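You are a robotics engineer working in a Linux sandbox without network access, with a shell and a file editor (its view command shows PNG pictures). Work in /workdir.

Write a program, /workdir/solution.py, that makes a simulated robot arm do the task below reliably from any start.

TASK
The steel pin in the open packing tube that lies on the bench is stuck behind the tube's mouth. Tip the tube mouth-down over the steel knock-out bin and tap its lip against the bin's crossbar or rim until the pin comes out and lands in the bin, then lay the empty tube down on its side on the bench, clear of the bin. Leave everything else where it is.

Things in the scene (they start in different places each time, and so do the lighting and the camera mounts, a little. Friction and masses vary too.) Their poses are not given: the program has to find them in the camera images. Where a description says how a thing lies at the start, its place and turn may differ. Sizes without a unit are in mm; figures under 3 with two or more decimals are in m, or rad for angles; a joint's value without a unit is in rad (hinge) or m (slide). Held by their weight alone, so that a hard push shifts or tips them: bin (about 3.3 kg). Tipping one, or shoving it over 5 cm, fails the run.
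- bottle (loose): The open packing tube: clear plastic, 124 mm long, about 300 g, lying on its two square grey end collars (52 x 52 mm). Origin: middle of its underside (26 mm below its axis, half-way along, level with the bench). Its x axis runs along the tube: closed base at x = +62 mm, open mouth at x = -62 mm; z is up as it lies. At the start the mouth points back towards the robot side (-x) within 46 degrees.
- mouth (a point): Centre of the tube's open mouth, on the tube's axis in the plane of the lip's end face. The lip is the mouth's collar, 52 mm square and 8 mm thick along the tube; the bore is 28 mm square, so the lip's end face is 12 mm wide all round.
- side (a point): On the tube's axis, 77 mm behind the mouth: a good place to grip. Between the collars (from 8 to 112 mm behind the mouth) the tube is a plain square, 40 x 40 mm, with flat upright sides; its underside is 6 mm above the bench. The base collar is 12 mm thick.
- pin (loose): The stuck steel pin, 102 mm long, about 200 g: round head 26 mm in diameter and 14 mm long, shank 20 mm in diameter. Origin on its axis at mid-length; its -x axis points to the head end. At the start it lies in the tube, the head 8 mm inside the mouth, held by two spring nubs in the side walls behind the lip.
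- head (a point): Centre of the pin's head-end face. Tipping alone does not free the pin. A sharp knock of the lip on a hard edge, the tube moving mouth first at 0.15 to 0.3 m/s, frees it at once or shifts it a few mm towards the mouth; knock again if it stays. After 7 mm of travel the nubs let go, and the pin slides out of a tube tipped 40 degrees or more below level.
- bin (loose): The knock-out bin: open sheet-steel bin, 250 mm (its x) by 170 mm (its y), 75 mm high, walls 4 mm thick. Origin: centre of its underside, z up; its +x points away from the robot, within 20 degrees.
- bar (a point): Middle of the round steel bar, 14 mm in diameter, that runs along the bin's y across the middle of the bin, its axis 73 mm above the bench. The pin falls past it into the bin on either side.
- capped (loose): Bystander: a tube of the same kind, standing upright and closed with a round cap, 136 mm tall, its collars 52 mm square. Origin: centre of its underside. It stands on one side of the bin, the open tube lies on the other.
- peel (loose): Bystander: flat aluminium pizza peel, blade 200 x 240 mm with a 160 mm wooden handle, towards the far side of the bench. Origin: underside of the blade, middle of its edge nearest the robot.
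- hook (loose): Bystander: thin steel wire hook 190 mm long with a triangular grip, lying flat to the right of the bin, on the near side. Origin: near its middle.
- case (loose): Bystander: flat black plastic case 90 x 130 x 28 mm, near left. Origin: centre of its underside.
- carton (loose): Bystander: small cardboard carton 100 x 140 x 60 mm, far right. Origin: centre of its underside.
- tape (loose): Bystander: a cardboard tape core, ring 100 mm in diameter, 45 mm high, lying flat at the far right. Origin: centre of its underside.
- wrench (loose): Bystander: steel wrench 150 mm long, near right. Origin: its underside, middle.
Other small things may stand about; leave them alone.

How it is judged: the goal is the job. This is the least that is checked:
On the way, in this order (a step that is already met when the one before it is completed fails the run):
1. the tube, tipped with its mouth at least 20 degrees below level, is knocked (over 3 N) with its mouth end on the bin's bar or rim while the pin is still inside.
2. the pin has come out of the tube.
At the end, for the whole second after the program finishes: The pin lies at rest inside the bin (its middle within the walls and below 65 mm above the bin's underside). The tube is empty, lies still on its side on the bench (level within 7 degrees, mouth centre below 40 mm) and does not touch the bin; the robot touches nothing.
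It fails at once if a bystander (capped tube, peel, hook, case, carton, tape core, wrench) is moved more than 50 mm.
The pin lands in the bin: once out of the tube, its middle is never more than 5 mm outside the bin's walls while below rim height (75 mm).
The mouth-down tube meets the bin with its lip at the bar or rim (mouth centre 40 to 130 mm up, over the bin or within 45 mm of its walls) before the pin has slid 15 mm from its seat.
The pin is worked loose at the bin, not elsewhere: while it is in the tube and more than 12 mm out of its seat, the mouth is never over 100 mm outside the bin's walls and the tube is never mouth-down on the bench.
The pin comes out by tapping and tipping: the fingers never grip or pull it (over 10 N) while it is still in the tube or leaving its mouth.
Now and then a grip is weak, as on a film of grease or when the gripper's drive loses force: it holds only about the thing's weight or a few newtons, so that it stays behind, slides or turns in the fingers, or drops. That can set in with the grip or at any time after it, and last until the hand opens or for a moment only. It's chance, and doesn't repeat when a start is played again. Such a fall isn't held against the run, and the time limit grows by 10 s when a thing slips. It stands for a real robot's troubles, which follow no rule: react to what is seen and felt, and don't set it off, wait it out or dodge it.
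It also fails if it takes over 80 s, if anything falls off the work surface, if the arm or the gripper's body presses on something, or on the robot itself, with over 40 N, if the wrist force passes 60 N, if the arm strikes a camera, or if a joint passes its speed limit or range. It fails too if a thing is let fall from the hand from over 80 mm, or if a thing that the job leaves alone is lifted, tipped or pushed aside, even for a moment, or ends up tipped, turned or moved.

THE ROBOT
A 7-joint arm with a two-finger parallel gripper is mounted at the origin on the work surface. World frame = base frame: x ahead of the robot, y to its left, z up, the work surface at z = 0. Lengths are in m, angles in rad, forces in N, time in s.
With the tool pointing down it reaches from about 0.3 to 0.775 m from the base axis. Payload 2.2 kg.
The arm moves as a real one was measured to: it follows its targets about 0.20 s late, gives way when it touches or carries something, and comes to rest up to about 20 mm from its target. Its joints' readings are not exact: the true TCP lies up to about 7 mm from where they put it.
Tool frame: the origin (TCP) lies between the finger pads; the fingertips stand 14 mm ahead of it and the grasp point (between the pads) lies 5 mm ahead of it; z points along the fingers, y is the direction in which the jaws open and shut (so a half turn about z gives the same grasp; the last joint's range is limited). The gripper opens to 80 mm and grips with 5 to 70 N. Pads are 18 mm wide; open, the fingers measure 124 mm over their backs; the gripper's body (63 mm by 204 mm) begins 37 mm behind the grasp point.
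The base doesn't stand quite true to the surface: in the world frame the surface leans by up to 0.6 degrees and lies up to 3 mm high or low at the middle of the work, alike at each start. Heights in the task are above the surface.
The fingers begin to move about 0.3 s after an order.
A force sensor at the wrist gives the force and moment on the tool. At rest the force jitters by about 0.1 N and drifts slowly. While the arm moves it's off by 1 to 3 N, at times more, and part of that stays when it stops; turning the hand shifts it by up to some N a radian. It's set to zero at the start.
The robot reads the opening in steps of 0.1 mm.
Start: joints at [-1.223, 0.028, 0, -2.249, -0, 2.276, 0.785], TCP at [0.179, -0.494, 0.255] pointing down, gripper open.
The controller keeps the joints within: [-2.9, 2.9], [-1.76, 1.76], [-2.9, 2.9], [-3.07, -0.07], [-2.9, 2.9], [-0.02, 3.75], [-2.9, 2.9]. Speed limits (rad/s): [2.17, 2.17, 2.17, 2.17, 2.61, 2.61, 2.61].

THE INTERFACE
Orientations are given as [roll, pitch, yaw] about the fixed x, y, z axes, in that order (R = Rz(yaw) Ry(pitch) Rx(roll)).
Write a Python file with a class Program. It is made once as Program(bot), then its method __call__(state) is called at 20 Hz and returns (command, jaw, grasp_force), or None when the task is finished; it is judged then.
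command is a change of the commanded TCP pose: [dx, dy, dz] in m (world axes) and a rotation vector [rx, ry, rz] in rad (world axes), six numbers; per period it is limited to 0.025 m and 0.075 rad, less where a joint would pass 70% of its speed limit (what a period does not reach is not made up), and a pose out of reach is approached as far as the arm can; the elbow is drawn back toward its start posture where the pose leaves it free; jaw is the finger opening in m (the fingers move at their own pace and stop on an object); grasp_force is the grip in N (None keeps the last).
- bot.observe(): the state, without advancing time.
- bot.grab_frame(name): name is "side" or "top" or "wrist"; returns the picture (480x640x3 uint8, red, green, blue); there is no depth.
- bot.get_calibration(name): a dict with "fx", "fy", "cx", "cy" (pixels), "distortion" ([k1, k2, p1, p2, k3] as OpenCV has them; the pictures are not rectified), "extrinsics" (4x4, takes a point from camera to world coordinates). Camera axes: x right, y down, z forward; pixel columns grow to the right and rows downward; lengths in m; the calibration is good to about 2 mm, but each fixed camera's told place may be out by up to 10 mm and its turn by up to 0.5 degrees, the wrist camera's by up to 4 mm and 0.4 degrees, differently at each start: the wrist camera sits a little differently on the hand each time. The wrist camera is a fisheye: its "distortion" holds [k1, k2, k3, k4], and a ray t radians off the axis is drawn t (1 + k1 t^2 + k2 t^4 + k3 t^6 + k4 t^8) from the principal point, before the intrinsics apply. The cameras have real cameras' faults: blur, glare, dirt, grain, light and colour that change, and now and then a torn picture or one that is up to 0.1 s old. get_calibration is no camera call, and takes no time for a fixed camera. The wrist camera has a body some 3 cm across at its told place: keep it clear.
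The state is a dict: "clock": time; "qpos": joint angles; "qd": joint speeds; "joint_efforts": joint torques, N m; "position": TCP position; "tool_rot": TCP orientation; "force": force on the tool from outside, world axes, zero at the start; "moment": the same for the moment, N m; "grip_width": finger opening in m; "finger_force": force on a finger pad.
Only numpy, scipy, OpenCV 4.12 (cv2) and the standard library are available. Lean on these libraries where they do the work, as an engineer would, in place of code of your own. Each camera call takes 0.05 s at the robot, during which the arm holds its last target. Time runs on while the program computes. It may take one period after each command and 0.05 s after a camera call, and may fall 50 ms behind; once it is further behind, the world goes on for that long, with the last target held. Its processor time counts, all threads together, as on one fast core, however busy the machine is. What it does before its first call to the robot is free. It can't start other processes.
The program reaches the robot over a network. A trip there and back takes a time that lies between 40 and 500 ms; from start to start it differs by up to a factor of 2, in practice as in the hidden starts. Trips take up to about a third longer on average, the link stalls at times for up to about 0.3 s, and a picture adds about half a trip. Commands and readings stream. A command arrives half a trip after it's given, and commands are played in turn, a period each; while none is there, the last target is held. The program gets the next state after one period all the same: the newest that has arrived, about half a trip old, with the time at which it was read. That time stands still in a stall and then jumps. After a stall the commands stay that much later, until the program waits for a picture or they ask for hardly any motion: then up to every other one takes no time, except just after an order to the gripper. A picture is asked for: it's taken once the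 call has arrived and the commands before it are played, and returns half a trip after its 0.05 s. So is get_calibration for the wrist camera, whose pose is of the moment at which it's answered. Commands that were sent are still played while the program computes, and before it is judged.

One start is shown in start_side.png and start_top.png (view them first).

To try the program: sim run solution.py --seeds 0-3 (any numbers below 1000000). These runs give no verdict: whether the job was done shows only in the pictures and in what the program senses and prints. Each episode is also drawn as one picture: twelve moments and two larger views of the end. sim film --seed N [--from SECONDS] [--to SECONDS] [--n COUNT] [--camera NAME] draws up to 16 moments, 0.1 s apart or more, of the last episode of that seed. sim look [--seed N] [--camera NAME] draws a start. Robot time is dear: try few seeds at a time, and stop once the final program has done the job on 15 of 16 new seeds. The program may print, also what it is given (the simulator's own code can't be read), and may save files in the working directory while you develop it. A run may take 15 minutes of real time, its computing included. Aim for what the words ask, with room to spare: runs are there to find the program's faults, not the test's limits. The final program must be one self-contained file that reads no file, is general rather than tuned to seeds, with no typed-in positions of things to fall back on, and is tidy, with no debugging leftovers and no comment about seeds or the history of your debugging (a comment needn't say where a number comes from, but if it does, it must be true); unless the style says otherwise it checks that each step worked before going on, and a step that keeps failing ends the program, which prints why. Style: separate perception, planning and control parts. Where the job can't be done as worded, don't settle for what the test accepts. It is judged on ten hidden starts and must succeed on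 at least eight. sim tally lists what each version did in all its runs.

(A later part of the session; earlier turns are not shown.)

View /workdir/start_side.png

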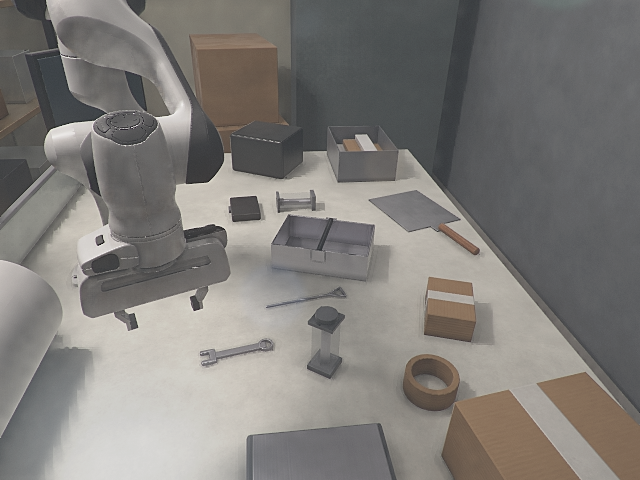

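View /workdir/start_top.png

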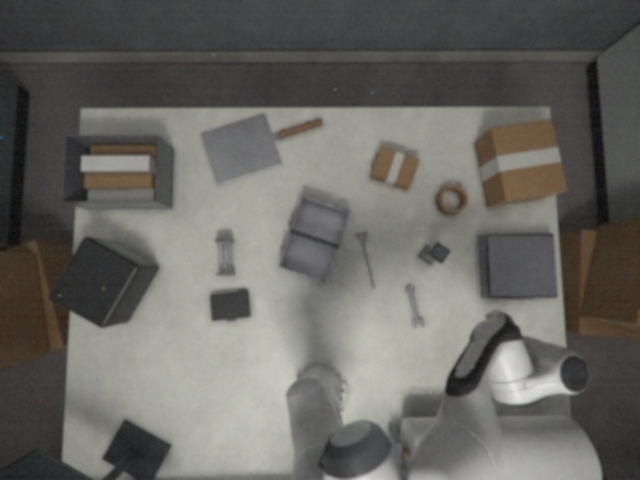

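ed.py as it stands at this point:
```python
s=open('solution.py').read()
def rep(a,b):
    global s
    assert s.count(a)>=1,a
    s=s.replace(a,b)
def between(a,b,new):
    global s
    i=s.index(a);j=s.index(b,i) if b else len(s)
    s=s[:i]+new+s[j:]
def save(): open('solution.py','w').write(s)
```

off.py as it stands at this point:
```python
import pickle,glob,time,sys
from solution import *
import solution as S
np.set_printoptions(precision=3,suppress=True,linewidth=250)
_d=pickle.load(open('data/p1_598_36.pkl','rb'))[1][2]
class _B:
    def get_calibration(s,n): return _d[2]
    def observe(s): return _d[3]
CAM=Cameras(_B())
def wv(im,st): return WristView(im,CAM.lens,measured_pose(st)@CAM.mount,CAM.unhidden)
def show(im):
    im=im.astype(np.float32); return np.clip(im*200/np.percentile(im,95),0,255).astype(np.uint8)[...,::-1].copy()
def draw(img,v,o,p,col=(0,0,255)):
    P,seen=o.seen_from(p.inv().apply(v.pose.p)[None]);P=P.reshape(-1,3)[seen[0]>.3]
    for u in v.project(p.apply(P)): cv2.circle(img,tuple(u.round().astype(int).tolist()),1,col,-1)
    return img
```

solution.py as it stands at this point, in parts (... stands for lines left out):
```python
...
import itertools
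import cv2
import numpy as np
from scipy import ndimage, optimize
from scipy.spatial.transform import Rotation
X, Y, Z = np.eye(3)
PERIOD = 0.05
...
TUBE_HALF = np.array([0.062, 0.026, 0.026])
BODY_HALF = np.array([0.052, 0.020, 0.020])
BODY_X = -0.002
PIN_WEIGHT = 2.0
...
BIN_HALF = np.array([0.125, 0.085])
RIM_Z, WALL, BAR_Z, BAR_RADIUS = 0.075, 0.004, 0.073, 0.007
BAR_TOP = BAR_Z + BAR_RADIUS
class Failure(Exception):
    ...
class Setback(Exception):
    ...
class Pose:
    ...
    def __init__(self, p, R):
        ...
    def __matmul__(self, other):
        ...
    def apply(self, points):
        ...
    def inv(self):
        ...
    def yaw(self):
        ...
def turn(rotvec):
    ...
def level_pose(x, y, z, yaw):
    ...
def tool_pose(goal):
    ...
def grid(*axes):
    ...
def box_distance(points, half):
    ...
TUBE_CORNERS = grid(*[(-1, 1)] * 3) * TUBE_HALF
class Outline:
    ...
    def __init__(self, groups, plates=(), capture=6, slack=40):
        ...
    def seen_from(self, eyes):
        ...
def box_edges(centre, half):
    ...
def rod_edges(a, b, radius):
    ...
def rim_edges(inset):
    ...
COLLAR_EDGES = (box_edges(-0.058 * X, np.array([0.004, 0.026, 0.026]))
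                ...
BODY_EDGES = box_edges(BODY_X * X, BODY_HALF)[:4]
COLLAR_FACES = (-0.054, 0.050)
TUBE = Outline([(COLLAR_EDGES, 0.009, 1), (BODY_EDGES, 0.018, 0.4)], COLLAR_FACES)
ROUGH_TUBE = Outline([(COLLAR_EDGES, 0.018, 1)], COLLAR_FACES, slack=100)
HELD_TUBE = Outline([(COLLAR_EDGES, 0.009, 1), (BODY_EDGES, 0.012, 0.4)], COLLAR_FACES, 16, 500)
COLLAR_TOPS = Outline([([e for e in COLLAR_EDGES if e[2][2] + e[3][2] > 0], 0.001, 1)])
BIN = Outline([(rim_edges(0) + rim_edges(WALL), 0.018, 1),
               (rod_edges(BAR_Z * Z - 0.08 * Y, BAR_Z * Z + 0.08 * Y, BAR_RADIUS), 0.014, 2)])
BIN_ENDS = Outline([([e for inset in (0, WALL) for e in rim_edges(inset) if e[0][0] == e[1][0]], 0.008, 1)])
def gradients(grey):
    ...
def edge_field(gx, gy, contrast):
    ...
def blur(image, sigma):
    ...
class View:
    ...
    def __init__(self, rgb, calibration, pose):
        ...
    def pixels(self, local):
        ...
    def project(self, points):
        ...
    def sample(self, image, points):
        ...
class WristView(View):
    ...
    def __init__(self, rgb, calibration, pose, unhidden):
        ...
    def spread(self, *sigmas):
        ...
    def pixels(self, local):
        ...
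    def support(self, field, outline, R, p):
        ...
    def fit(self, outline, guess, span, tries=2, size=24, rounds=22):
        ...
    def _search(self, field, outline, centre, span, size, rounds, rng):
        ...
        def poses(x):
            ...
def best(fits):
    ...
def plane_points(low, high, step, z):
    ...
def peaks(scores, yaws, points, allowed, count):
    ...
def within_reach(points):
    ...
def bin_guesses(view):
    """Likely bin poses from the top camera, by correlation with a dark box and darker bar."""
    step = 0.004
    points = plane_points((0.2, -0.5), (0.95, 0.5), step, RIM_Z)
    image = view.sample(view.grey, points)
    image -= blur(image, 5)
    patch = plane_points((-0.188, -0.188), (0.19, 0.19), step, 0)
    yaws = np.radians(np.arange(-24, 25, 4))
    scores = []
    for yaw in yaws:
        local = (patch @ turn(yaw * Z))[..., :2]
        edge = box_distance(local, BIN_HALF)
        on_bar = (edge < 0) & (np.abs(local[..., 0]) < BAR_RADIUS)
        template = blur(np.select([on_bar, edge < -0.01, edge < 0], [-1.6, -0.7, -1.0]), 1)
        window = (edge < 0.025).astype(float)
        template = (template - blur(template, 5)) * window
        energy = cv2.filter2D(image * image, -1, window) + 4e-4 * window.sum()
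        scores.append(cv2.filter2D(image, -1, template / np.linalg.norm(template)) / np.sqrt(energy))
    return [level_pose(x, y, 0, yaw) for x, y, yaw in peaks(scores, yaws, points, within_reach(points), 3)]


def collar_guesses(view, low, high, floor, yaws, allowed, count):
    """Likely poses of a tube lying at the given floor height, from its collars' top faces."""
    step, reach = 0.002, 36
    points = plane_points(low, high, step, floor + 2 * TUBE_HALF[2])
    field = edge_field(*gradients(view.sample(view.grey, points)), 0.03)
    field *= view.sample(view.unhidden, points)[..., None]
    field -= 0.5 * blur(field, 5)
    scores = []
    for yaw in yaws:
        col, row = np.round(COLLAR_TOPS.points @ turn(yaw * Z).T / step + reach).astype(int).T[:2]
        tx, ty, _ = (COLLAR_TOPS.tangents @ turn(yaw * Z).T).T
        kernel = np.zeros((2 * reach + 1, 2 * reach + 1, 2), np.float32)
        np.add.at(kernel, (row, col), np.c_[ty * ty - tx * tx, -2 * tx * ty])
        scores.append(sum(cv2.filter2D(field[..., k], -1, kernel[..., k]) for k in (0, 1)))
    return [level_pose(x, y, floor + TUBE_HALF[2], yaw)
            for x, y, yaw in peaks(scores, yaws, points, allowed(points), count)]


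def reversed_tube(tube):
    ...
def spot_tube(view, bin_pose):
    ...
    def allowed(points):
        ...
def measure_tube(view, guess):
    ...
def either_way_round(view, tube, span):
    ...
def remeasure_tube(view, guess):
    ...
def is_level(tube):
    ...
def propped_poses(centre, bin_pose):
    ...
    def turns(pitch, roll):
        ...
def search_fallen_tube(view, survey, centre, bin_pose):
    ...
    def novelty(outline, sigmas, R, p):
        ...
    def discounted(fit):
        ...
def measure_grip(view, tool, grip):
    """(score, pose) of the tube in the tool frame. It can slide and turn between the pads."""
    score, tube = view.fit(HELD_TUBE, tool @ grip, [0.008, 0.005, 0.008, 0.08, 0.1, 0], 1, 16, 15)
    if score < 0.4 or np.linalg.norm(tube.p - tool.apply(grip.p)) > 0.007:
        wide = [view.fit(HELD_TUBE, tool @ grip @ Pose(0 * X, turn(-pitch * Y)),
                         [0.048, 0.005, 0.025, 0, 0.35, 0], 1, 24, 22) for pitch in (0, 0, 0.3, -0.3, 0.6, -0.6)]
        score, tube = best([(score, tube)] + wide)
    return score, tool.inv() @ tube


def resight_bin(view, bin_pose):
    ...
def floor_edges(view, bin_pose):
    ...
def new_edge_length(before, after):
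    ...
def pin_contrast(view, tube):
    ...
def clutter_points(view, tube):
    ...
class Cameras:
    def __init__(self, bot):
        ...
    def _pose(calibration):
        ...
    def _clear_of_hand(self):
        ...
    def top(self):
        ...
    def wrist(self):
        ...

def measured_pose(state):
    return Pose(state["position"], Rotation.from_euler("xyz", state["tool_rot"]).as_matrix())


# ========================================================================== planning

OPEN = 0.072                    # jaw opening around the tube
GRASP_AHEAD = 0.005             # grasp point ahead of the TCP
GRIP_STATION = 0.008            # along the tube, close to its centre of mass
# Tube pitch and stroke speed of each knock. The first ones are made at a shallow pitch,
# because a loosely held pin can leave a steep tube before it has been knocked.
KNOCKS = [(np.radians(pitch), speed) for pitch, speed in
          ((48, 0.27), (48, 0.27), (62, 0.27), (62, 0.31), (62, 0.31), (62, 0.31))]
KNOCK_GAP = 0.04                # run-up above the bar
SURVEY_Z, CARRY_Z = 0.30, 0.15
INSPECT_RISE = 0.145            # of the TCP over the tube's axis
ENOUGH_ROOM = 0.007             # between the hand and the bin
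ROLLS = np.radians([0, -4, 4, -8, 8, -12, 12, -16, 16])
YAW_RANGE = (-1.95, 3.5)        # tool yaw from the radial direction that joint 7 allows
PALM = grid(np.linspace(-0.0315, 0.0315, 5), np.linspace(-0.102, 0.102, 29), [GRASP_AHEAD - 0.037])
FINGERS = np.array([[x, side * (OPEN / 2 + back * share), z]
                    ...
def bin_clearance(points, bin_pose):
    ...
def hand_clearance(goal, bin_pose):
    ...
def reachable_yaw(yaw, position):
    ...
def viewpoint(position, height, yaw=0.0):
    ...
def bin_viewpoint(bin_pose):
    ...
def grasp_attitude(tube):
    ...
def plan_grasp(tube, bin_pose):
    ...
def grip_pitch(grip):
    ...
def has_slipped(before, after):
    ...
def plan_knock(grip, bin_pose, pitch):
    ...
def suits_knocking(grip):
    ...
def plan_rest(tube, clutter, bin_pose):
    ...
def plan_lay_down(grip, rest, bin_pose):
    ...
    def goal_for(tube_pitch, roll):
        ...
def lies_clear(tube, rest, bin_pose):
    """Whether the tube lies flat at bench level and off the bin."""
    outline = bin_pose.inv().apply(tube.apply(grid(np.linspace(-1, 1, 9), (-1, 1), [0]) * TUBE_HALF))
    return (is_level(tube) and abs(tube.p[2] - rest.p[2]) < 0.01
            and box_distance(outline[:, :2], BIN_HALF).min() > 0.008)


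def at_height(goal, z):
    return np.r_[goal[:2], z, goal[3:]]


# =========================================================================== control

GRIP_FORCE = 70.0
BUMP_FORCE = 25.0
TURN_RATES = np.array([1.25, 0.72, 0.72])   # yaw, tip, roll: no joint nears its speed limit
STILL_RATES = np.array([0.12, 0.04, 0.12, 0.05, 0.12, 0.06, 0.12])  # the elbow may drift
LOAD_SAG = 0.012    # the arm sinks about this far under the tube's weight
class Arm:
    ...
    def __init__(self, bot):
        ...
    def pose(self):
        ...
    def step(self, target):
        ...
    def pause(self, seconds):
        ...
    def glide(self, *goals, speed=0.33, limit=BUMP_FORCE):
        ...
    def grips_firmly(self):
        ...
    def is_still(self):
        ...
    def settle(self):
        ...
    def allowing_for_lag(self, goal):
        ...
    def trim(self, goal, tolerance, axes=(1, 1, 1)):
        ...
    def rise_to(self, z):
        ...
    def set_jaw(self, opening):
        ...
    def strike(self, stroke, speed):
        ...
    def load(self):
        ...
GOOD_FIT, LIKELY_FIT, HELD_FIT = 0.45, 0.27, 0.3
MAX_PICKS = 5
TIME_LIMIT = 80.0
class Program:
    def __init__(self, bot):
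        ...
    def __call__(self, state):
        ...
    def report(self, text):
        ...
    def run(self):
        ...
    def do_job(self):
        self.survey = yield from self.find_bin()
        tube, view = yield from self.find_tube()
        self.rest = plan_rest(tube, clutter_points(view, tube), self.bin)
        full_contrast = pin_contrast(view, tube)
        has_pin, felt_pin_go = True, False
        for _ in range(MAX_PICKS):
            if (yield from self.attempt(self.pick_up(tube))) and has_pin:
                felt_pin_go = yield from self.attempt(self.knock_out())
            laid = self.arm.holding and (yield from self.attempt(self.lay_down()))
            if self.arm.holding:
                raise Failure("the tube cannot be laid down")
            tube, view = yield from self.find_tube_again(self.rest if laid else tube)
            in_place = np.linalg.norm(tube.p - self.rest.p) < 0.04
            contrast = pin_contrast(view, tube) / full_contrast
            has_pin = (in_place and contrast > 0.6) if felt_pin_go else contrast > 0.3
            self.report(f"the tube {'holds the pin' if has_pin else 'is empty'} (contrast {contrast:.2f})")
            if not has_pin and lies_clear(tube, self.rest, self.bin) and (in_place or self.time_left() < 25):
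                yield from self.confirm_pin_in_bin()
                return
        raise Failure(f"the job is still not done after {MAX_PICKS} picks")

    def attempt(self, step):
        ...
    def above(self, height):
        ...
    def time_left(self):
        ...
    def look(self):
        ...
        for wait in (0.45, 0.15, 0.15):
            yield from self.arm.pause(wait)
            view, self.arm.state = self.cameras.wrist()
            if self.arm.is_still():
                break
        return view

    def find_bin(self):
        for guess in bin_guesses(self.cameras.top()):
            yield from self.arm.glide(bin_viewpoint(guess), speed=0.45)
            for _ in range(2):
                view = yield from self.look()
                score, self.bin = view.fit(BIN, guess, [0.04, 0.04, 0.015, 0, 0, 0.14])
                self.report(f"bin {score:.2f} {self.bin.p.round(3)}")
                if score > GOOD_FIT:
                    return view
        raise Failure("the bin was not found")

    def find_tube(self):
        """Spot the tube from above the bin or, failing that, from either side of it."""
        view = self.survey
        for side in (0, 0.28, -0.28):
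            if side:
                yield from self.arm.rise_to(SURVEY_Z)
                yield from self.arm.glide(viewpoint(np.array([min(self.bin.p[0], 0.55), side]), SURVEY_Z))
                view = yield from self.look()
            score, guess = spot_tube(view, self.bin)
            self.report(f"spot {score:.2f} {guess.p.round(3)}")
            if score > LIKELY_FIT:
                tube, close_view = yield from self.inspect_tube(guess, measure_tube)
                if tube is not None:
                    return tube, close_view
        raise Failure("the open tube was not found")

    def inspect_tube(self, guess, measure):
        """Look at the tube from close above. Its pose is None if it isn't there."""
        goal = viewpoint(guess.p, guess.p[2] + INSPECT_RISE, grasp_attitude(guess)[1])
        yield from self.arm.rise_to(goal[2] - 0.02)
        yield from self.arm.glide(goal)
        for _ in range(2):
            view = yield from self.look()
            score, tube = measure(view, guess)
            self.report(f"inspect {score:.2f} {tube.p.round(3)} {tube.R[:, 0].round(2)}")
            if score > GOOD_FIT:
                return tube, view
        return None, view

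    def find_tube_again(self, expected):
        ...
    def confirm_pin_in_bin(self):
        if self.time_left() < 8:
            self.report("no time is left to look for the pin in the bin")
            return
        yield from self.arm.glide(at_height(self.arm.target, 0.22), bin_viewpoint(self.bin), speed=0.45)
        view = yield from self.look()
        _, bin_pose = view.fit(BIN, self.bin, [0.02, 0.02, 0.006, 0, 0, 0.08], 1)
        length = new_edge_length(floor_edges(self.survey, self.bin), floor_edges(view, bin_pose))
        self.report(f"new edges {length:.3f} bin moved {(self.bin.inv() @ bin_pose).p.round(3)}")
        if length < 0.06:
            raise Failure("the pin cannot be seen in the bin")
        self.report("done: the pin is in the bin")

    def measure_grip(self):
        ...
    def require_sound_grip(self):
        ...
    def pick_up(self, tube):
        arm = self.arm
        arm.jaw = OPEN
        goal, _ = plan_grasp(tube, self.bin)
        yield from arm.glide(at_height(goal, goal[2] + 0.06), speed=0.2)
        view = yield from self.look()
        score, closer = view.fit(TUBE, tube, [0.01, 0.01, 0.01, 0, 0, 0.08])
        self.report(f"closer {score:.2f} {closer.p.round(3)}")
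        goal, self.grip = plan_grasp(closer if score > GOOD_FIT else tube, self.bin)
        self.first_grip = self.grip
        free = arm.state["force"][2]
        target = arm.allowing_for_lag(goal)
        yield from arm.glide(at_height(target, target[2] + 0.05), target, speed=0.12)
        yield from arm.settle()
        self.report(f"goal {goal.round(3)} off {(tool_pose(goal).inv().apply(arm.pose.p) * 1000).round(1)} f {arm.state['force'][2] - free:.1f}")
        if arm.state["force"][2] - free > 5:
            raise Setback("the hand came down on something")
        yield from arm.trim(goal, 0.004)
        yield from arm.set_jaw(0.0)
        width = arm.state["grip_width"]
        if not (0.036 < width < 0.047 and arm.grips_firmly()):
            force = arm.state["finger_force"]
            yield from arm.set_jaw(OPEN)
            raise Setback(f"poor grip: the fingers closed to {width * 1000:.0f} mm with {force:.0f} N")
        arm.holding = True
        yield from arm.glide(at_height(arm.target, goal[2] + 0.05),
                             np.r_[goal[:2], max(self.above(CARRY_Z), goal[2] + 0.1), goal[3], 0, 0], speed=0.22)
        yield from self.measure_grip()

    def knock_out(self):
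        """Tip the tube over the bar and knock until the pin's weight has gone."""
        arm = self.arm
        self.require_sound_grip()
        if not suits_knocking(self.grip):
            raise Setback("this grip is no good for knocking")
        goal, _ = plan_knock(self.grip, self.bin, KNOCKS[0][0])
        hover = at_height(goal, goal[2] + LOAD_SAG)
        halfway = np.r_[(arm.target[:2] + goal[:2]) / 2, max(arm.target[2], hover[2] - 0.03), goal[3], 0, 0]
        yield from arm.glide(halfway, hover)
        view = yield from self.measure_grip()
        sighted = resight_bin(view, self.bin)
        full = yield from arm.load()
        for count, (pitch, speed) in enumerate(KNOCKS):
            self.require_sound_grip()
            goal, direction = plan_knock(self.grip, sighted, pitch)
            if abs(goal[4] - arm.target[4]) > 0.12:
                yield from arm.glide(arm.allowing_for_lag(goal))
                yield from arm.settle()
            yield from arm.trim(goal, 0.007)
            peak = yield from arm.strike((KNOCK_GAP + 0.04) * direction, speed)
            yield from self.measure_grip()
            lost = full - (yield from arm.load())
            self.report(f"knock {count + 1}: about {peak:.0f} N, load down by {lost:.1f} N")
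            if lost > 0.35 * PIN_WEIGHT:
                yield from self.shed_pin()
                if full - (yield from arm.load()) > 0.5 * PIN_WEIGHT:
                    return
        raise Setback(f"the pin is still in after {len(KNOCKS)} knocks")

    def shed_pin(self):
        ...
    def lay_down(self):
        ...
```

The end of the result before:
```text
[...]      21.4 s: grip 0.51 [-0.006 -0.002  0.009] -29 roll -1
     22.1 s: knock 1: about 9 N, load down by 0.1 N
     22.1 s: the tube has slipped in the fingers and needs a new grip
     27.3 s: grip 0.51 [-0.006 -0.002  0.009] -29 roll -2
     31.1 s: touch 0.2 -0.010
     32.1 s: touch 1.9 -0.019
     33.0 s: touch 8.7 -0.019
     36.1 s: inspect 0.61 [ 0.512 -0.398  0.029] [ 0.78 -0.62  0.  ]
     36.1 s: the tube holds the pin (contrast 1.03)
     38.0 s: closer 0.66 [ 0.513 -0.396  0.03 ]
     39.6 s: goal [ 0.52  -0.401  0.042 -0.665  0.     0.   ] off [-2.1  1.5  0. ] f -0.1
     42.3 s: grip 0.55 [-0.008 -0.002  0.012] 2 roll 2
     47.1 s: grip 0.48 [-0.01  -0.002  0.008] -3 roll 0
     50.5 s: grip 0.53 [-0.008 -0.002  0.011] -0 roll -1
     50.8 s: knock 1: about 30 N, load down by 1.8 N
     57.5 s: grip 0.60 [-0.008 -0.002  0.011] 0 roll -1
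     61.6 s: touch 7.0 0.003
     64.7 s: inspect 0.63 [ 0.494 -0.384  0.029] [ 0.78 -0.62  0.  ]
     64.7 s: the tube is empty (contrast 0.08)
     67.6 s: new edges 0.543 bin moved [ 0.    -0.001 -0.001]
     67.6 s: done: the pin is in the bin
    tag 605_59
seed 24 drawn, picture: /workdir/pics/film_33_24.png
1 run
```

```bash
cd /workdir; python3 - <<'E'
from ed import *
import re
rep("OPEN = 0.072 ","OPEN = 0.068 ")
between("    def find_bin","    def find_tube(",'''    def find_bin(self):
        """Guess the bin from the top camera and measure it from above. Returns that picture."""
        guess = bin_guesses(self.cameras.top())[0]
        for _ in range(4):
            yield from self.arm.glide(bin_viewpoint(guess), speed=0.45)
            view = yield from self.look()
            score, self.bin = measure_bin(view, guess)
            if score > GOOD_FIT:
                self.report(f"bin at {self.bin.p.round(3)} (fit {score:.2f})")
                return view
            _, guess = best(measure_bin(view, other) for other in bin_guesses(view))
        raise Failure("the bin was not found")

''')
rep("def collar_guesses",'''def measure_bin(view, guess):
    """(score, pose) of the bin near the guess."""
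    return view.fit(BIN, guess, [0.04, 0.04, 0.015, 0, 0, 0.14])


def collar_guesses''')
rep("Likely bin poses from the top camera, by","Likely bin poses in a picture from above, by")
rep("view.fit(BIN, self.bin, [0.02, 0.02, 0.006, 0, 0, 0.08], 1)","measure_bin(view, self.bin)")
rep("        score, tube = best([(score, tube)] + wide)","        if best(wide)[0] > score + 0.03:\n            score, tube = best(wide)")
for key in ('f"spot ','f"inspect ','f"fallen ','f"grip {','f"closer ','f"goal ','f"touch ','f"new edges'):
    s,n=re.subn(r'\n *self\.report\('+re.escape(key)+r'[^\n]*','',s);assert n==1,key
rep('''            if score > GOOD_FIT:
                return tube, view
''','''            if score > GOOD_FIT:
                self.report(f"tube at {tube.p.round(3)} (fit {score:.2f})")
                return tube, view
''')
rep('''            laid = self.arm.holding and (yield from self.attempt(self.lay_down()))
''','''            laid = False
            for _ in range(2):
                if self.arm.holding:
                    laid = yield from self.attempt(self.lay_down())
''')
rep("yield from arm.glide(at_height(goal, goal[2] + 0.06), speed=0.2)","yield from arm.glide(backed_off(goal, 0.06), speed=0.2)")
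rep("arm.glide(at_height(target, target[2] + 0.05), target, speed=0.12)","arm.glide(backed_off(target, 0.05), target, speed=0.12)")
rep("def at_height",'''def backed_off(goal, distance):
    """The goal moved back along the fingers."""
    return np.r_[tool_pose(goal).apply(-distance * Z), goal[3:]]


def at_height''')
between("        yield from arm.set_jaw(0.0)","        yield from arm.glide(at_height(arm.target, goal[2] + 0.05),",'''        yield from self.close_on_tube()
''')
rep("    def knock_out(self):",'''    def close_on_tube(self):
        arm = self.arm
        for _ in range(3):
            yield from arm.set_jaw(0.0)
            width, force = arm.state["grip_width"], arm.state["finger_force"]
            on_sides = 0.036 < width < 0.047
            if on_sides and arm.grips_firmly():
                arm.holding = True
                return
            self.report(f"poor grip: the fingers closed to {width * 1000:.0f} mm with {force:.0f} N")
            yield from arm.set_jaw(OPEN)
            if not on_sides:
                break
        raise Setback("the tube was not gripped")

    def knock_out(self):''')
save()
E
cat > t10.py <<'E'
from off import *
for f in sorted(glob.glob('data/r_*')):
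    d=pickle.load(open(f,'rb'));v=wv(*d['pics'][1][1:3]);s,B=best(measure_bin(v,g) for g in bin_guesses(v));print(round(s,2),round(np.linalg.norm(B.p-d['bin'][0])*1000),end=' | ')
E
python3 t10.py; cat -n solution.py
```

```text
0.67 0 | 0.65 0 | 0.62 1 | 0.66 0 | 0.67 0 | 0.67 1 | 0.68 1 | 0.66 0 | 0.67 0 | 0.68 0 | 0.69 0 | 0.68 0 | 0.69 0 | 0.75 0 | 0.68 0 | 0.68 1 | 0.68 0 |      1	"""Knock the stuck pin out of the packing tube into the bin, then lay the tube down.
     2	
     3	Perception fits edge models of the bin and the tube to the pictures, planning turns the
     4	poses into tool goals, control streams smooth motions, and Program runs the job.
     5	
     6	The tube is tipped sideways, along the bar, because tipping it straight away from the
     7	robot would take joint 6 past its range. Units are m, rad, N and s.
     8	"""
     9	import itertools
    10	
    11	import cv2
    12	import numpy as np
    13	from scipy import ndimage, optimize
    14	from scipy.spatial.transform import Rotation
    15	
    16	X, Y, Z = np.eye(3)
    17	PERIOD = 0.05
    18	
    19	# Tube frame: origin on the axis at mid-length, x from the mouth to the base.
    20	TUBE_HALF = np.array([0.062, 0.026, 0.026])
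    21	BODY_HALF = np.array([0.052, 0.020, 0.020])
    22	BODY_X = -0.002
    23	PIN_WEIGHT = 2.0
    24	# Bin frame: origin at the centre of its underside, y along the bar.
    25	BIN_HALF = np.array([0.125, 0.085])
    26	RIM_Z, WALL, BAR_Z, BAR_RADIUS = 0.075, 0.004, 0.073, 0.007
    27	BAR_TOP = BAR_Z + BAR_RADIUS
    28	
    29	
    30	class Failure(Exception):
    31	    """The job cannot go on."""
    32	
    33	
    34	class Setback(Exception):
    35	    """A step did not work, and the tube has to be found and picked up again."""
    36	
    37	
    38	class Pose:
    39	    """A rigid transform."""
    40	
    41	    def __init__(self, p, R):
    42	        self.p, self.R = np.array(p, float), np.array(R, float)
    43	
    44	    def __matmul__(self, other):
    45	        return Pose(self.apply(other.p), self.R @ other.R)
    46	
    47	    def apply(self, points):
    48	        return np.asarray(points) @ self.R.T + self.p
    49	
    50	    def inv(self):
    51	        return Pose(-self.p @ self.R, self.R.T)
    52	
    53	    @property
    54	    def yaw(self):
    55	        return np.arctan2(self.R[1, 0], self.R[0, 0])
    56	
    57	
    58	def turn(rotvec):
    59	    return Rotation.from_rotvec(rotvec).as_matrix()
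    60	
    61	
    62	def level_pose(x, y, z, yaw):
    63	    return Pose([x, y, z], turn(yaw * Z))
    64	
    65	
    66	def tool_pose(goal):
    67	    """Pose of a tool goal [x, y, z, yaw, tip, roll]; tip > 0 lowers the tool's -x side."""
    68	    yaw, tip, roll = goal[3:]
    69	    return Pose(goal[:3], Rotation.from_euler("ZYX", [yaw, -tip, np.pi + roll]).as_matrix())
    70	
    71	
    72	def grid(*axes):
    73	    return np.array(list(itertools.product(*axes)), float)
    74	
    75	
    76	def box_distance(points, half):
    77	    """Signed distance to a box centred on the origin."""
    78	    d = np.abs(points) - half
    79	    return np.linalg.norm(np.maximum(d, 0), axis=-1) + np.minimum(d.max(-1), 0)
    80	
    81	
    82	TUBE_CORNERS = grid(*[(-1, 1)] * 3) * TUBE_HALF
    83	
    84	
    85	# ======================================================================== perception
    86	
    87	class Outline:
    88	    """Points along a thing's edges, with what is needed to tell which ones are seen.
    89	
    90	    It is made of groups (edges, point spacing, weight).
    91	    An edge is (start, end, normal of one face, normal of the other, radius). A radius
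    92	    makes it one silhouette of a rod. Plates are the x positions of opaque tube collars.
    93	    A fit feels edges from about `capture` pixels away, and counts `slack` pixels of
    94	    outline as unmatched, which favours the poses that explain more of the picture.
    95	    """
    96	
    97	    def __init__(self, groups, plates=(), capture=6, slack=40):
    98	        rows = []
    99	        for edges, spacing, weight in groups:
   100	            for a, b, n1, n2, radius in edges:
   101	                length = np.linalg.norm(b - a)
   102	                count = max(1, round(length / spacing))
   103	                rows += [np.r_[a + (b - a) * (i + 0.5) / count, (b - a) / length, n1, n2, radius,
   104	                               weight * length / count] for i in range(count)]
   105	        rows = np.array(rows)
   106	        self.points, self.tangents, self.n1, self.n2 = np.split(rows[:, :12], 4, axis=1)
   107	        self.radius, self.length = rows[:, 12], rows[:, 13]
   108	        self.plates, self.capture, self.slack = plates, capture, slack
   109	
   110	    def seen_from(self, eyes):
   111	        """Edge points (n, m, 3) and their visibility (n, m) for n viewpoints."""
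   112	        rays = eyes[:, None] - self.points
   113	        facing = np.maximum(*(eyes @ n.T - (self.points * n).sum(1) for n in (self.n1, self.n2)))
   114	        seen = np.clip(facing / (0.15 * np.linalg.norm(eyes, axis=1, keepdims=True)), 0, 1)
   115	        for x in self.plates:
   116	            t = (x - self.points[:, 0]) / (rays[..., 0] + 1e-9)
   117	            y, z = (np.abs(self.points[:, k] + t * rays[..., k]) for k in (1, 2))
   118	            seen[(np.maximum(y, z) < TUBE_HALF[1] - 5e-4) & (t > 1e-3) & (t < 1)] = 0
   119	        if not self.radius.any():
   120	            return self.points, seen
   121	        side = np.cross(self.tangents, rays)
   122	        side /= np.linalg.norm(side, axis=-1, keepdims=True)
   123	        return self.points + side * self.radius[:, None], np.where(self.radius, 1.0, seen)
   124	
   125	
   126	def box_edges(centre, half):
   127	    """The twelve edges of a box, the four along x first."""
   128	    edges = []
   129	    for a, b, c in ((X, Y, Z), (Y, Z, X), (Z, X, Y)):
   130	        for sb, sc in grid((-1, 1), (-1, 1)):
   131	            mid = centre + (sb * b + sc * c) * half
   132	            edges.append((mid - a * half, mid + a * half, sb * b, sc * c, 0))
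   133	    return edges
   134	
   135	
   136	def rod_edges(a, b, radius):
   137	    return [(a, b, 0 * X, 0 * X, r) for r in (radius, -radius)]
   138	
   139	
   140	def rim_edges(inset):
   141	    corners = [np.r_[(BIN_HALF - inset) * s, RIM_Z] for s in ((1, 1), (1, -1), (-1, -1), (-1, 1))]
   142	    return [(a, b, Z, Z, 0) for a, b in zip(corners, corners[1:] + corners[:1])]
   143	
   144	
   145	COLLAR_EDGES = (box_edges(-0.058 * X, np.array([0.004, 0.026, 0.026]))
   146	                + box_edges(0.056 * X, np.array([0.006, 0.026, 0.026])))
   147	BODY_EDGES = box_edges(BODY_X * X, BODY_HALF)[:4]
   148	COLLAR_FACES = (-0.054, 0.050)
   149	TUBE = Outline([(COLLAR_EDGES, 0.009, 1), (BODY_EDGES, 0.018, 0.4)], COLLAR_FACES)
   150	ROUGH_TUBE = Outline([(COLLAR_EDGES, 0.018, 1)], COLLAR_FACES, slack=100)
   151	HELD_TUBE = Outline([(COLLAR_EDGES, 0.009, 1), (BODY_EDGES, 0.012, 0.4)], COLLAR_FACES, 16, 500)
   152	COLLAR_TOPS = Outline([([e for e in COLLAR_EDGES if e[2][2] + e[3][2] > 0], 0.001, 1)])
   153	BIN = Outline([(rim_edges(0) + rim_edges(WALL), 0.018, 1),
   154	               (rod_edges(BAR_Z * Z - 0.08 * Y, BAR_Z * Z + 0.08 * Y, BAR_RADIUS), 0.014, 2)])
   155	BIN_ENDS = Outline([([e for inset in (0, WALL) for e in rim_edges(inset) if e[0][0] == e[1][0]], 0.008, 1)])
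   156	
   157	
   158	def gradients(grey):
   159	    return cv2.Sobel(grey, -1, 1, 0, scale=1 / 8), cv2.Sobel(grey, -1, 0, 1, scale=1 / 8)
   160	
   161	
   162	def edge_field(gx, gy, contrast):
   163	    """Edge normals as doubled angles, saturating at the given contrast."""
   164	    return np.dstack([gx * gx - gy * gy, 2 * gx * gy]) / (gx * gx + gy * gy + contrast ** 2)[..., None]
   165	
   166	
   167	def blur(image, sigma):
   168	    return cv2.GaussianBlur(image, (0, 0), sigma)
   169	
   170	
   171	class View:
   172	    """One picture from a pinhole camera, with that camera's pose."""
   173	
   174	    def __init__(self, rgb, calibration, pose):
   175	        c = calibration
   176	        self.pose = pose
   177	        self.K = np.array([[c["fx"], 0, c["cx"]], [0, c["fy"], c["cy"]], [0, 0, 1]])
   178	        self.distortion = np.array(c["distortion"], float)
   179	        grey = blur(rgb.astype(np.float32).mean(2), 1.0)
   180	        self.grey = np.log(grey + np.float32(1 + 0.1 * np.percentile(grey[::4, ::4], 80)))
   181	
   182	    def pixels(self, local):
   183	        return cv2.projectPoints(local, 0 * X, 0 * X, self.K, self.distortion)[0]
   184	
   185	    def project(self, points):
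   186	        local = (points.reshape(-1, 3) - self.pose.p) @ self.pose.R
   187	        return self.pixels(local).reshape(points.shape[:-1] + (2,)).astype(np.float32)
   188	
   189	    def sample(self, image, points):
   190	        return cv2.remap(image, self.project(points), None, cv2.INTER_LINEAR,
   191	                         borderMode=cv2.BORDER_REPLICATE)
   192	
   193	
   194	class WristView(View):
   195	    """One fisheye picture, with edge maps for model fitting."""
   196	
   197	    def __init__(self, rgb, calibration, pose, unhidden):
   198	        super().__init__(rgb, calibration, pose)
   199	        self.unhidden = unhidden
   200	        gx, gy = gradients(self.grey)
   201	        scale = 16000
   202	        ridges = cv2.Canny((gx * scale).astype(np.int16), (gy * scale).astype(np.int16),
   203	                           0.012 * scale, 0.02 * scale, L2gradient=True) > 0
   204	        field = edge_field(gx, gy, 0.04) * (ridges * unhidden)[..., None]
   205	        self.strength = np.linalg.norm(field, axis=2)
   206	        self.edges, self.spreads = field, {}
   207	
   208	    def spread(self, *sigmas):
   209	        """The edge field widened to the given scales, with the hand mask as a third channel."""
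   210	        if sigmas not in self.spreads:
   211	            field = sum(2.5 * s * blur(self.edges, s) for s in sigmas) / len(sigmas)
   212	            self.spreads[sigmas] = np.dstack([field, self.unhidden])
   213	        return self.spreads[sigmas]
   214	
   215	    def pixels(self, local):
   216	        flat = local[:, :2] / np.maximum(local[:, 2:], 1e-3)
   217	        return cv2.fisheye.distortPoints(flat[None], self.K, self.distortion)
   218	
   219	    def support(self, field, outline, R, p):
   220	        """For each pose (R, p), the share of the visible outline that lies on image edges."""
   221	        points, seen = outline.seen_from(np.einsum("nji,nj->ni", R, self.pose.p - p))
   222	        back = R.transpose(0, 2, 1)
   223	        world = points @ back + p[:, None]
   224	        uv = self.project(world)
   225	        du, dv = np.moveaxis(self.project(world + 0.002 * outline.tangents @ back) - uv, -1, 0)
   226	        f = cv2.remap(field, uv, None, cv2.INTER_LINEAR)
   227	        square = du * du + dv * dv + 1e-4
   228	        match = (f[..., 0] * (dv * dv - du * du) - f[..., 1] * 2 * du * dv) / square
   229	        pixels = np.sqrt(square) * outline.length / 0.002 * seen * f[..., 2]
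   230	        return (np.clip(match, -0.2, 1) * pixels).sum(1) / (pixels.sum(1) + outline.slack)
   231	
   232	    def fit(self, outline, guess, span, tries=2, size=24, rounds=22):
   233	        """Best (score, pose) within +-span of the guess: shifts and turns in its own frame."""
   234	        span = np.array(span, float)
   235	        polish = np.minimum(span, [0.005] * 3 + [0.07] * 3)
   236	        coarse = self.spread(outline.capture / 3, outline.capture)
   237	        fine = self.spread(outline.capture / 6)
   238	        fits = []
   239	        for attempt in range(tries):
   240	            _, pose = self._search(coarse, outline, guess, span, size, rounds, attempt)
   241	            fits.append(self._search(fine, outline, pose, polish, size // 2, 12, attempt))
   242	        return best(fits)
   243	
   244	    def _search(self, field, outline, centre, span, size, rounds, rng):
   245	        free = span > 0
   246	
   247	        def poses(x):
   248	            d = np.zeros((x.shape[1], 6))
   249	            d[:, free] = x.T
   250	            return centre.R @ turn(d[:, 3:]), centre.apply(d[:, :3])
   251	
   252	        result = optimize.differential_evolution(
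   253	            lambda x: -self.support(field, outline, *poses(x)), np.c_[-span, span][free],
   254	            strategy="randtobest1bin", popsize=size, maxiter=rounds, recombination=0.9, tol=0,
   255	            x0=0 * span[free], polish=False, vectorized=True, updating="deferred", rng=rng)
   256	        R, p = poses(result.x[:, None])
   257	        return -result.fun, Pose(p[0], R[0])
   258	
   259	
   260	def best(fits):
   261	    return max(fits, key=lambda fit: fit[0], default=(0.0, None))
   262	
   263	
   264	def plane_points(low, high, step, z):
   265	    gx, gy = np.meshgrid(np.arange(low[0], high[0], step), np.arange(low[1], high[1], step))
   266	    return np.dstack([gx, gy, np.full_like(gx, z)])
   267	
   268	
   269	def peaks(scores, yaws, points, allowed, count):
   270	    """The strongest local maxima of per-yaw score maps, as (x, y, yaw)."""
   271	    top = np.max(scores, 0)
   272	    found = (top == ndimage.maximum_filter(top, 11)) & allowed
   273	    rows = np.c_[points[found][:, :2], yaws[np.argmax(scores, 0)[found]]]
   274	    return rows[np.argsort(-top[found])[:count]]
   275	
   276	
   277	def within_reach(points):
   278	    radius = np.hypot(points[..., 0], points[..., 1])
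   279	    return (radius > 0.3) & (radius < 0.8)
   280	
   281	
   282	def bin_guesses(view):
   283	    """Likely bin poses in a picture from above, by correlation with a dark box and darker bar."""
   284	    step = 0.004
   285	    points = plane_points((0.2, -0.5), (0.95, 0.5), step, RIM_Z)
   286	    image = view.sample(view.grey, points)
   287	    image -= blur(image, 5)
   288	    patch = plane_points((-0.188, -0.188), (0.19, 0.19), step, 0)
   289	    yaws = np.radians(np.arange(-24, 25, 4))
   290	    scores = []
   291	    for yaw in yaws:
   292	        local = (patch @ turn(yaw * Z))[..., :2]
   293	        edge = box_distance(local, BIN_HALF)
   294	        on_bar = (edge < 0) & (np.abs(local[..., 0]) < BAR_RADIUS)
   295	        template = blur(np.select([on_bar, edge < -0.01, edge < 0], [-1.6, -0.7, -1.0]), 1)
   296	        window = (edge < 0.025).astype(float)
   297	        template = (template - blur(template, 5)) * window
   298	        energy = cv2.filter2D(image * image, -1, window) + 4e-4 * window.sum()
   299	        scores.append(cv2.filter2D(image, -1, template / np.linalg.norm(template)) / np.sqrt(energy))
   300	    return [level_pose(x, y, 0, yaw) for x, y, yaw in peaks(scores, yaws, points, within_reach(points), 3)]
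   301	
   302	
   303	def measure_bin(view, guess):
   304	    """(score, pose) of the bin near the guess."""
   305	    return view.fit(BIN, guess, [0.04, 0.04, 0.015, 0, 0, 0.14])
   306	
   307	
   308	def collar_guesses(view, low, high, floor, yaws, allowed, count):
   309	    """Likely poses of a tube lying at the given floor height, from its collars' top faces."""
< truncated lines 310-804 >
... # first picture of the bin and its surroundings
   805	        self.rest = None        # pose in which to lay the tube down
   806	        self.grip = None        # pose of the held tube in the tool frame
   807	        self.first_grip = None  # the same as it should be
   808	        self.steps = self.run()
   809	
   810	    def __call__(self, state):
   811	        self.arm.state = state
   812	        return next(self.steps, None)
   813	
   814	    def report(self, text):
   815	        print(f"{self.arm.state['clock']:5.1f} s: {text}")
   816	
   817	    def run(self):
   818	        try:
   819	            yield from self.do_job()
   820	        except (Failure, Setback) as reason:
   821	            self.report(f"stopping: {reason}")
   822	
   823	    def do_job(self):
   824	        self.survey = yield from self.find_bin()
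   825	        tube, view = yield from self.find_tube()
   826	        self.rest = plan_rest(tube, clutter_points(view, tube), self.bin)
   827	        full_contrast = pin_contrast(view, tube)
   828	        has_pin, felt_pin_go = True, False
   829	        for _ in range(MAX_PICKS):
   830	            if (yield from self.attempt(self.pick_up(tube))) and has_pin:
   831	                felt_pin_go = yield from self.attempt(self.knock_out())
   832	            laid = False
   833	            for _ in range(2):
   834	                if self.arm.holding:
   835	                    laid = yield from self.attempt(self.lay_down())
   836	            if self.arm.holding:
   837	                raise Failure("the tube cannot be laid down")
   838	            tube, view = yield from self.find_tube_again(self.rest if laid else tube)
   839	            in_place = np.linalg.norm(tube.p - self.rest.p) < 0.04
   840	            contrast = pin_contrast(view, tube) / full_contrast
   841	            has_pin = (in_place and contrast > 0.6) if felt_pin_go else contrast > 0.3
   842	            self.report(f"the tube {'holds the pin' if has_pin else 'is empty'} (contrast {contrast:.2f})")
   843	            if not has_pin and lies_clear(tube, self.rest, self.bin) and (in_place or self.time_left() < 25):
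   844	                yield from self.confirm_pin_in_bin()
   845	                return
   846	        raise Failure(f"the job is still not done after {MAX_PICKS} picks")
   847	
   848	    def attempt(self, step):
   849	        """Run a step. After a setback, lift the hand clear and return False."""
   850	        try:
   851	            yield from step
   852	            return True
   853	        except Setback as reason:
   854	            self.report(reason)
   855	        try:
   856	            yield from self.arm.rise_to(self.above(CARRY_Z))
   857	        except Setback as reason:
   858	            self.report(reason)
   859	        return False
   860	
   861	    def above(self, height):
   862	        return self.bin.p[2] + height
   863	
   864	    def time_left(self):
   865	        return TIME_LIMIT - self.arm.state["clock"]
   866	
   867	    # ---- looking
   868	
   869	    def look(self):
   870	        """A wrist picture taken with the arm at rest."""
   871	        for wait in (0.45, 0.15, 0.15):
   872	            yield from self.arm.pause(wait)
   873	            view, self.arm.state = self.cameras.wrist()
   874	            if self.arm.is_still():
   875	                break
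   876	        return view
   877	
   878	    def find_bin(self):
   879	        """Guess the bin from the top camera and measure it from above. Returns that picture."""
   880	        guess = bin_guesses(self.cameras.top())[0]
   881	        for _ in range(4):
   882	            yield from self.arm.glide(bin_viewpoint(guess), speed=0.45)
   883	            view = yield from self.look()
   884	            score, self.bin = measure_bin(view, guess)
   885	            if score > GOOD_FIT:
   886	                self.report(f"bin at {self.bin.p.round(3)} (fit {score:.2f})")
   887	                return view
   888	            _, guess = best(measure_bin(view, other) for other in bin_guesses(view))
   889	        raise Failure("the bin was not found")
   890	
   891	    def find_tube(self):
   892	        """Spot the tube from above the bin or, failing that, from either side of it."""
   893	        view = self.survey
   894	        for side in (0, 0.28, -0.28):
   895	            if side:
   896	                yield from self.arm.rise_to(SURVEY_Z)
   897	                yield from self.arm.glide(viewpoint(np.array([min(self.bin.p[0], 0.55), side]), SURVEY_Z))
   898	                view = yield from self.look()
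   899	            score, guess = spot_tube(view, self.bin)
   900	            self.report(f"spot {score:.2f} {guess.p.round(3)}")
   901	            if score > LIKELY_FIT:
   902	                tube, close_view = yield from self.inspect_tube(guess, measure_tube)
   903	                if tube is not None:
   904	                    return tube, close_view
   905	        raise Failure("the open tube was not found")
   906	
   907	    def inspect_tube(self, guess, measure):
   908	        """Look at the tube from close above. Its pose is None if it isn't there."""
   909	        goal = viewpoint(guess.p, guess.p[2] + INSPECT_RISE, grasp_attitude(guess)[1])
   910	        yield from self.arm.rise_to(goal[2] - 0.02)
   911	        yield from self.arm.glide(goal)
   912	        for _ in range(2):
   913	            view = yield from self.look()
   914	            score, tube = measure(view, guess)
   915	            self.report(f"inspect {score:.2f} {tube.p.round(3)} {tube.R[:, 0].round(2)}")
   916	            if score > GOOD_FIT:
   917	                self.report(f"tube at {tube.p.round(3)} (fit {score:.2f})")
   918	                return tube, view
   919	        return None, view
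   920	
   921	    def find_tube_again(self, expected):
   922	        """Find the tube where it is expected or, if it fell, around where the hand lost it."""
   923	        arm = self.arm
   924	        arm.jaw = OPEN
   925	        centre = arm.pose.p
   926	        if np.linalg.norm((centre - expected.p)[:2]) < 0.06:
   927	            tube, view = yield from self.inspect_tube(expected, remeasure_tube)
   928	            if tube is not None:
   929	                return tube, view
   930	        yield from arm.rise_to(self.above(0.2))
   931	        yield from arm.glide(np.r_[arm.target[:2], 0.24, arm.target[3], 0, 0])
   932	        for spot, height in ((centre, 0.24), ((centre + self.rest.p) / 2, SURVEY_Z), (centre + 0.08 * X, SURVEY_Z)):
   933	            yield from arm.glide(viewpoint(spot, height))
   934	            view = yield from self.look()
   935	            score, guess = search_fallen_tube(view, self.survey, spot, self.bin)
   936	            self.report(f"fallen {score:.2f} {guess.p.round(3)}")
   937	            if score > LIKELY_FIT:
   938	                tube, view = yield from self.inspect_tube(guess, remeasure_tube)
   939	                if tube is not None:
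   940	                    return tube, view
   941	        raise Failure("the fallen tube was not found")
   942	
   943	    def confirm_pin_in_bin(self):
   944	        if self.time_left() < 8:
   945	            self.report("no time is left to look for the pin in the bin")
   946	            return
   947	        yield from self.arm.glide(at_height(self.arm.target, 0.22), bin_viewpoint(self.bin), speed=0.45)
   948	        view = yield from self.look()
   949	        _, bin_pose = measure_bin(view, self.bin)
   950	        length = new_edge_length(floor_edges(self.survey, self.bin), floor_edges(view, bin_pose))
   951	        self.report(f"new edges {length:.3f} bin moved {(self.bin.inv() @ bin_pose).p.round(3)}")
   952	        if length < 0.06:
   953	            raise Failure("the pin cannot be seen in the bin")
   954	        self.report("done: the pin is in the bin")
   955	
   956	    def measure_grip(self):
   957	        """Update how the tube sits in the fingers. Returns the picture."""
   958	        for _ in range(2):
   959	            view = yield from self.look()
   960	            score, grip = measure_grip(view, self.arm.pose, self.grip)
   961	            self.report(f"grip {score:.2f} {grip.p.round(3)} {np.degrees(grip_pitch(grip)):.0f} roll {np.degrees(grip.R[2, 1]):.0f}")
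   962	            if score > HELD_FIT:
   963	                self.grip = grip
   964	                return view
   965	        self.report("the grip cannot be seen; going by its last measurement")
   966	        return view
   967	
   968	    def require_sound_grip(self):
   969	        if has_slipped(self.first_grip, self.grip):
   970	            raise Setback("the tube has slipped in the fingers and needs a new grip")
   971	        if not self.arm.grips_firmly():
   972	            raise Setback("the fingers have lost force and need a new grip")
   973	
   974	    # ---- handling
   975	
   976	    def pick_up(self, tube):
   977	        arm = self.arm
   978	        arm.jaw = OPEN
   979	        goal, _ = plan_grasp(tube, self.bin)
   980	        yield from arm.glide(backed_off(goal, 0.06), speed=0.2)
   981	        view = yield from self.look()
   982	        score, closer = view.fit(TUBE, tube, [0.01, 0.01, 0.01, 0, 0, 0.08])
   983	        self.report(f"closer {score:.2f} {closer.p.round(3)}")
   984	        goal, self.grip = plan_grasp(closer if score > GOOD_FIT else tube, self.bin)
   985	        self.first_grip = self.grip
   986	        free = arm.state["force"][2]
   987	        target = arm.allowing_for_lag(goal)
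   988	        yield from arm.glide(backed_off(target, 0.05), target, speed=0.12)
   989	        yield from arm.settle()
   990	        self.report(f"goal {goal.round(3)} off {(tool_pose(goal).inv().apply(arm.pose.p) * 1000).round(1)} f {arm.state['force'][2] - free:.1f}")
   991	        if arm.state["force"][2] - free > 5:
   992	            raise Setback("the hand came down on something")
   993	        yield from arm.trim(goal, 0.004)
   994	        yield from self.close_on_tube()
   995	        yield from arm.glide(at_height(arm.target, goal[2] + 0.05),
   996	                             np.r_[goal[:2], max(self.above(CARRY_Z), goal[2] + 0.1), goal[3], 0, 0], speed=0.22)
   997	        yield from self.measure_grip()
   998	
   999	    def close_on_tube(self):
  1000	        arm = self.arm
  1001	        for _ in range(3):
  1002	            yield from arm.set_jaw(0.0)
  1003	            width, force = arm.state["grip_width"], arm.state["finger_force"]
  1004	            on_sides = 0.036 < width < 0.047
  1005	            if on_sides and arm.grips_firmly():
  1006	                arm.holding = True
  1007	                return
  1008	            self.report(f"poor grip: the fingers closed to {width * 1000:.0f} mm with {force:.0f} N")
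  1009	            yield from arm.set_jaw(OPEN)
  1010	            if not on_sides:
  1011	                break
  1012	        raise Setback("the tube was not gripped")
  1013	
  1014	    def knock_out(self):
  1015	        """Tip the tube over the bar and knock until the pin's weight has gone."""
  1016	        arm = self.arm
  1017	        self.require_sound_grip()
  1018	        if not suits_knocking(self.grip):
  1019	            raise Setback("this grip is no good for knocking")
  1020	        goal, _ = plan_knock(self.grip, self.bin, KNOCKS[0][0])
  1021	        hover = at_height(goal, goal[2] + LOAD_SAG)
  1022	        halfway = np.r_[(arm.target[:2] + goal[:2]) / 2, max(arm.target[2], hover[2] - 0.03), goal[3], 0, 0]
  1023	        yield from arm.glide(halfway, hover)
  1024	        view = yield from self.measure_grip()
  1025	        sighted = resight_bin(view, self.bin)
  1026	        full = yield from arm.load()
  1027	        for count, (pitch, speed) in enumerate(KNOCKS):
  1028	            self.require_sound_grip()
  1029	            goal, direction = plan_knock(self.grip, sighted, pitch)
  1030	            if abs(goal[4] - arm.target[4]) > 0.12:
  1031	                yield from arm.glide(arm.allowing_for_lag(goal))
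  1032	                yield from arm.settle()
  1033	            yield from arm.trim(goal, 0.007)
  1034	            peak = yield from arm.strike((KNOCK_GAP + 0.04) * direction, speed)
  1035	            yield from self.measure_grip()
  1036	            lost = full - (yield from arm.load())
  1037	            self.report(f"knock {count + 1}: about {peak:.0f} N, load down by {lost:.1f} N")
  1038	            if lost > 0.35 * PIN_WEIGHT:
  1039	                yield from self.shed_pin()
  1040	                if full - (yield from arm.load()) > 0.5 * PIN_WEIGHT:
  1041	                    return
  1042	        raise Setback(f"the pin is still in after {len(KNOCKS)} knocks")
  1043	
  1044	    def shed_pin(self):
  1045	        """A freed pin may stand on the bar: carry it off the bar and let it drop beside it."""
  1046	        aside = self.arm.target + np.r_[self.bin.R @ [-0.05, 0, 0], 0, 0, 0]
  1047	        yield from self.arm.glide(aside, aside + [0, 0, 0.025, 0, 0.15, 0], speed=0.12)
  1048	        yield from self.arm.settle()
  1049	
  1050	    def lay_down(self):
  1051	        arm = self.arm
  1052	        goal, _ = plan_lay_down(self.grip, self.rest, self.bin)
  1053	        start = arm.target
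  1054	        level = np.r_[goal[:2], max(self.above(CARRY_Z), goal[2] + 0.06), start[3], 0, 0]
  1055	        if np.linalg.norm(goal[:2] - start[:2]) > 0.06:
  1056	            high = max(start[2], self.above(0.21))
  1057	            halfway = np.r_[(start[:2] + goal[:2]) / 2, high, start[3], 0.6 * start[4], 0]
  1058	            yield from arm.rise_to(high - 0.01)
  1059	            yield from arm.glide(halfway, at_height(level, high - 0.02), np.r_[level[:3], goal[3], 0, 0])
  1060	            yield from self.measure_grip()
  1061	        touch, release = plan_lay_down(self.grip, self.rest, self.bin)
  1062	        near = at_height(touch, touch[2] + 0.03)
  1063	        yield from arm.glide(np.r_[near[:2], max(arm.target[2], near[2]), near[3], 0, 0], near, speed=0.2)
  1064	        yield from arm.settle()
  1065	        yield from arm.trim(near, 0.006, axes=(1, 1, 0))
  1066	        hanging = arm.state["force"][2]
  1067	        way = [arm.allowing_for_lag(goal) - np.r_[0.01 * Z, 0, 0, 0] for goal in (touch, release)]
  1068	        for _ in range(4):
  1069	            yield from arm.glide(*way, speed=0.07, limit=1.5 * BUMP_FORCE)
  1070	            yield from arm.settle()
  1071	            self.report(f"touch {arm.state['force'][2] - hanging:.1f} {arm.state['position'][2] - release[2]:.3f}")
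  1072	            if arm.state["force"][2] - hanging > 2:
  1073	                break
  1074	            way = [at_height(arm.target, arm.target[2] - 0.012)]
  1075	        else:
  1076	            raise Setback("the bench was not felt under the tube")
  1077	        arm.holding = False
  1078	        yield from arm.set_jaw(OPEN)
```

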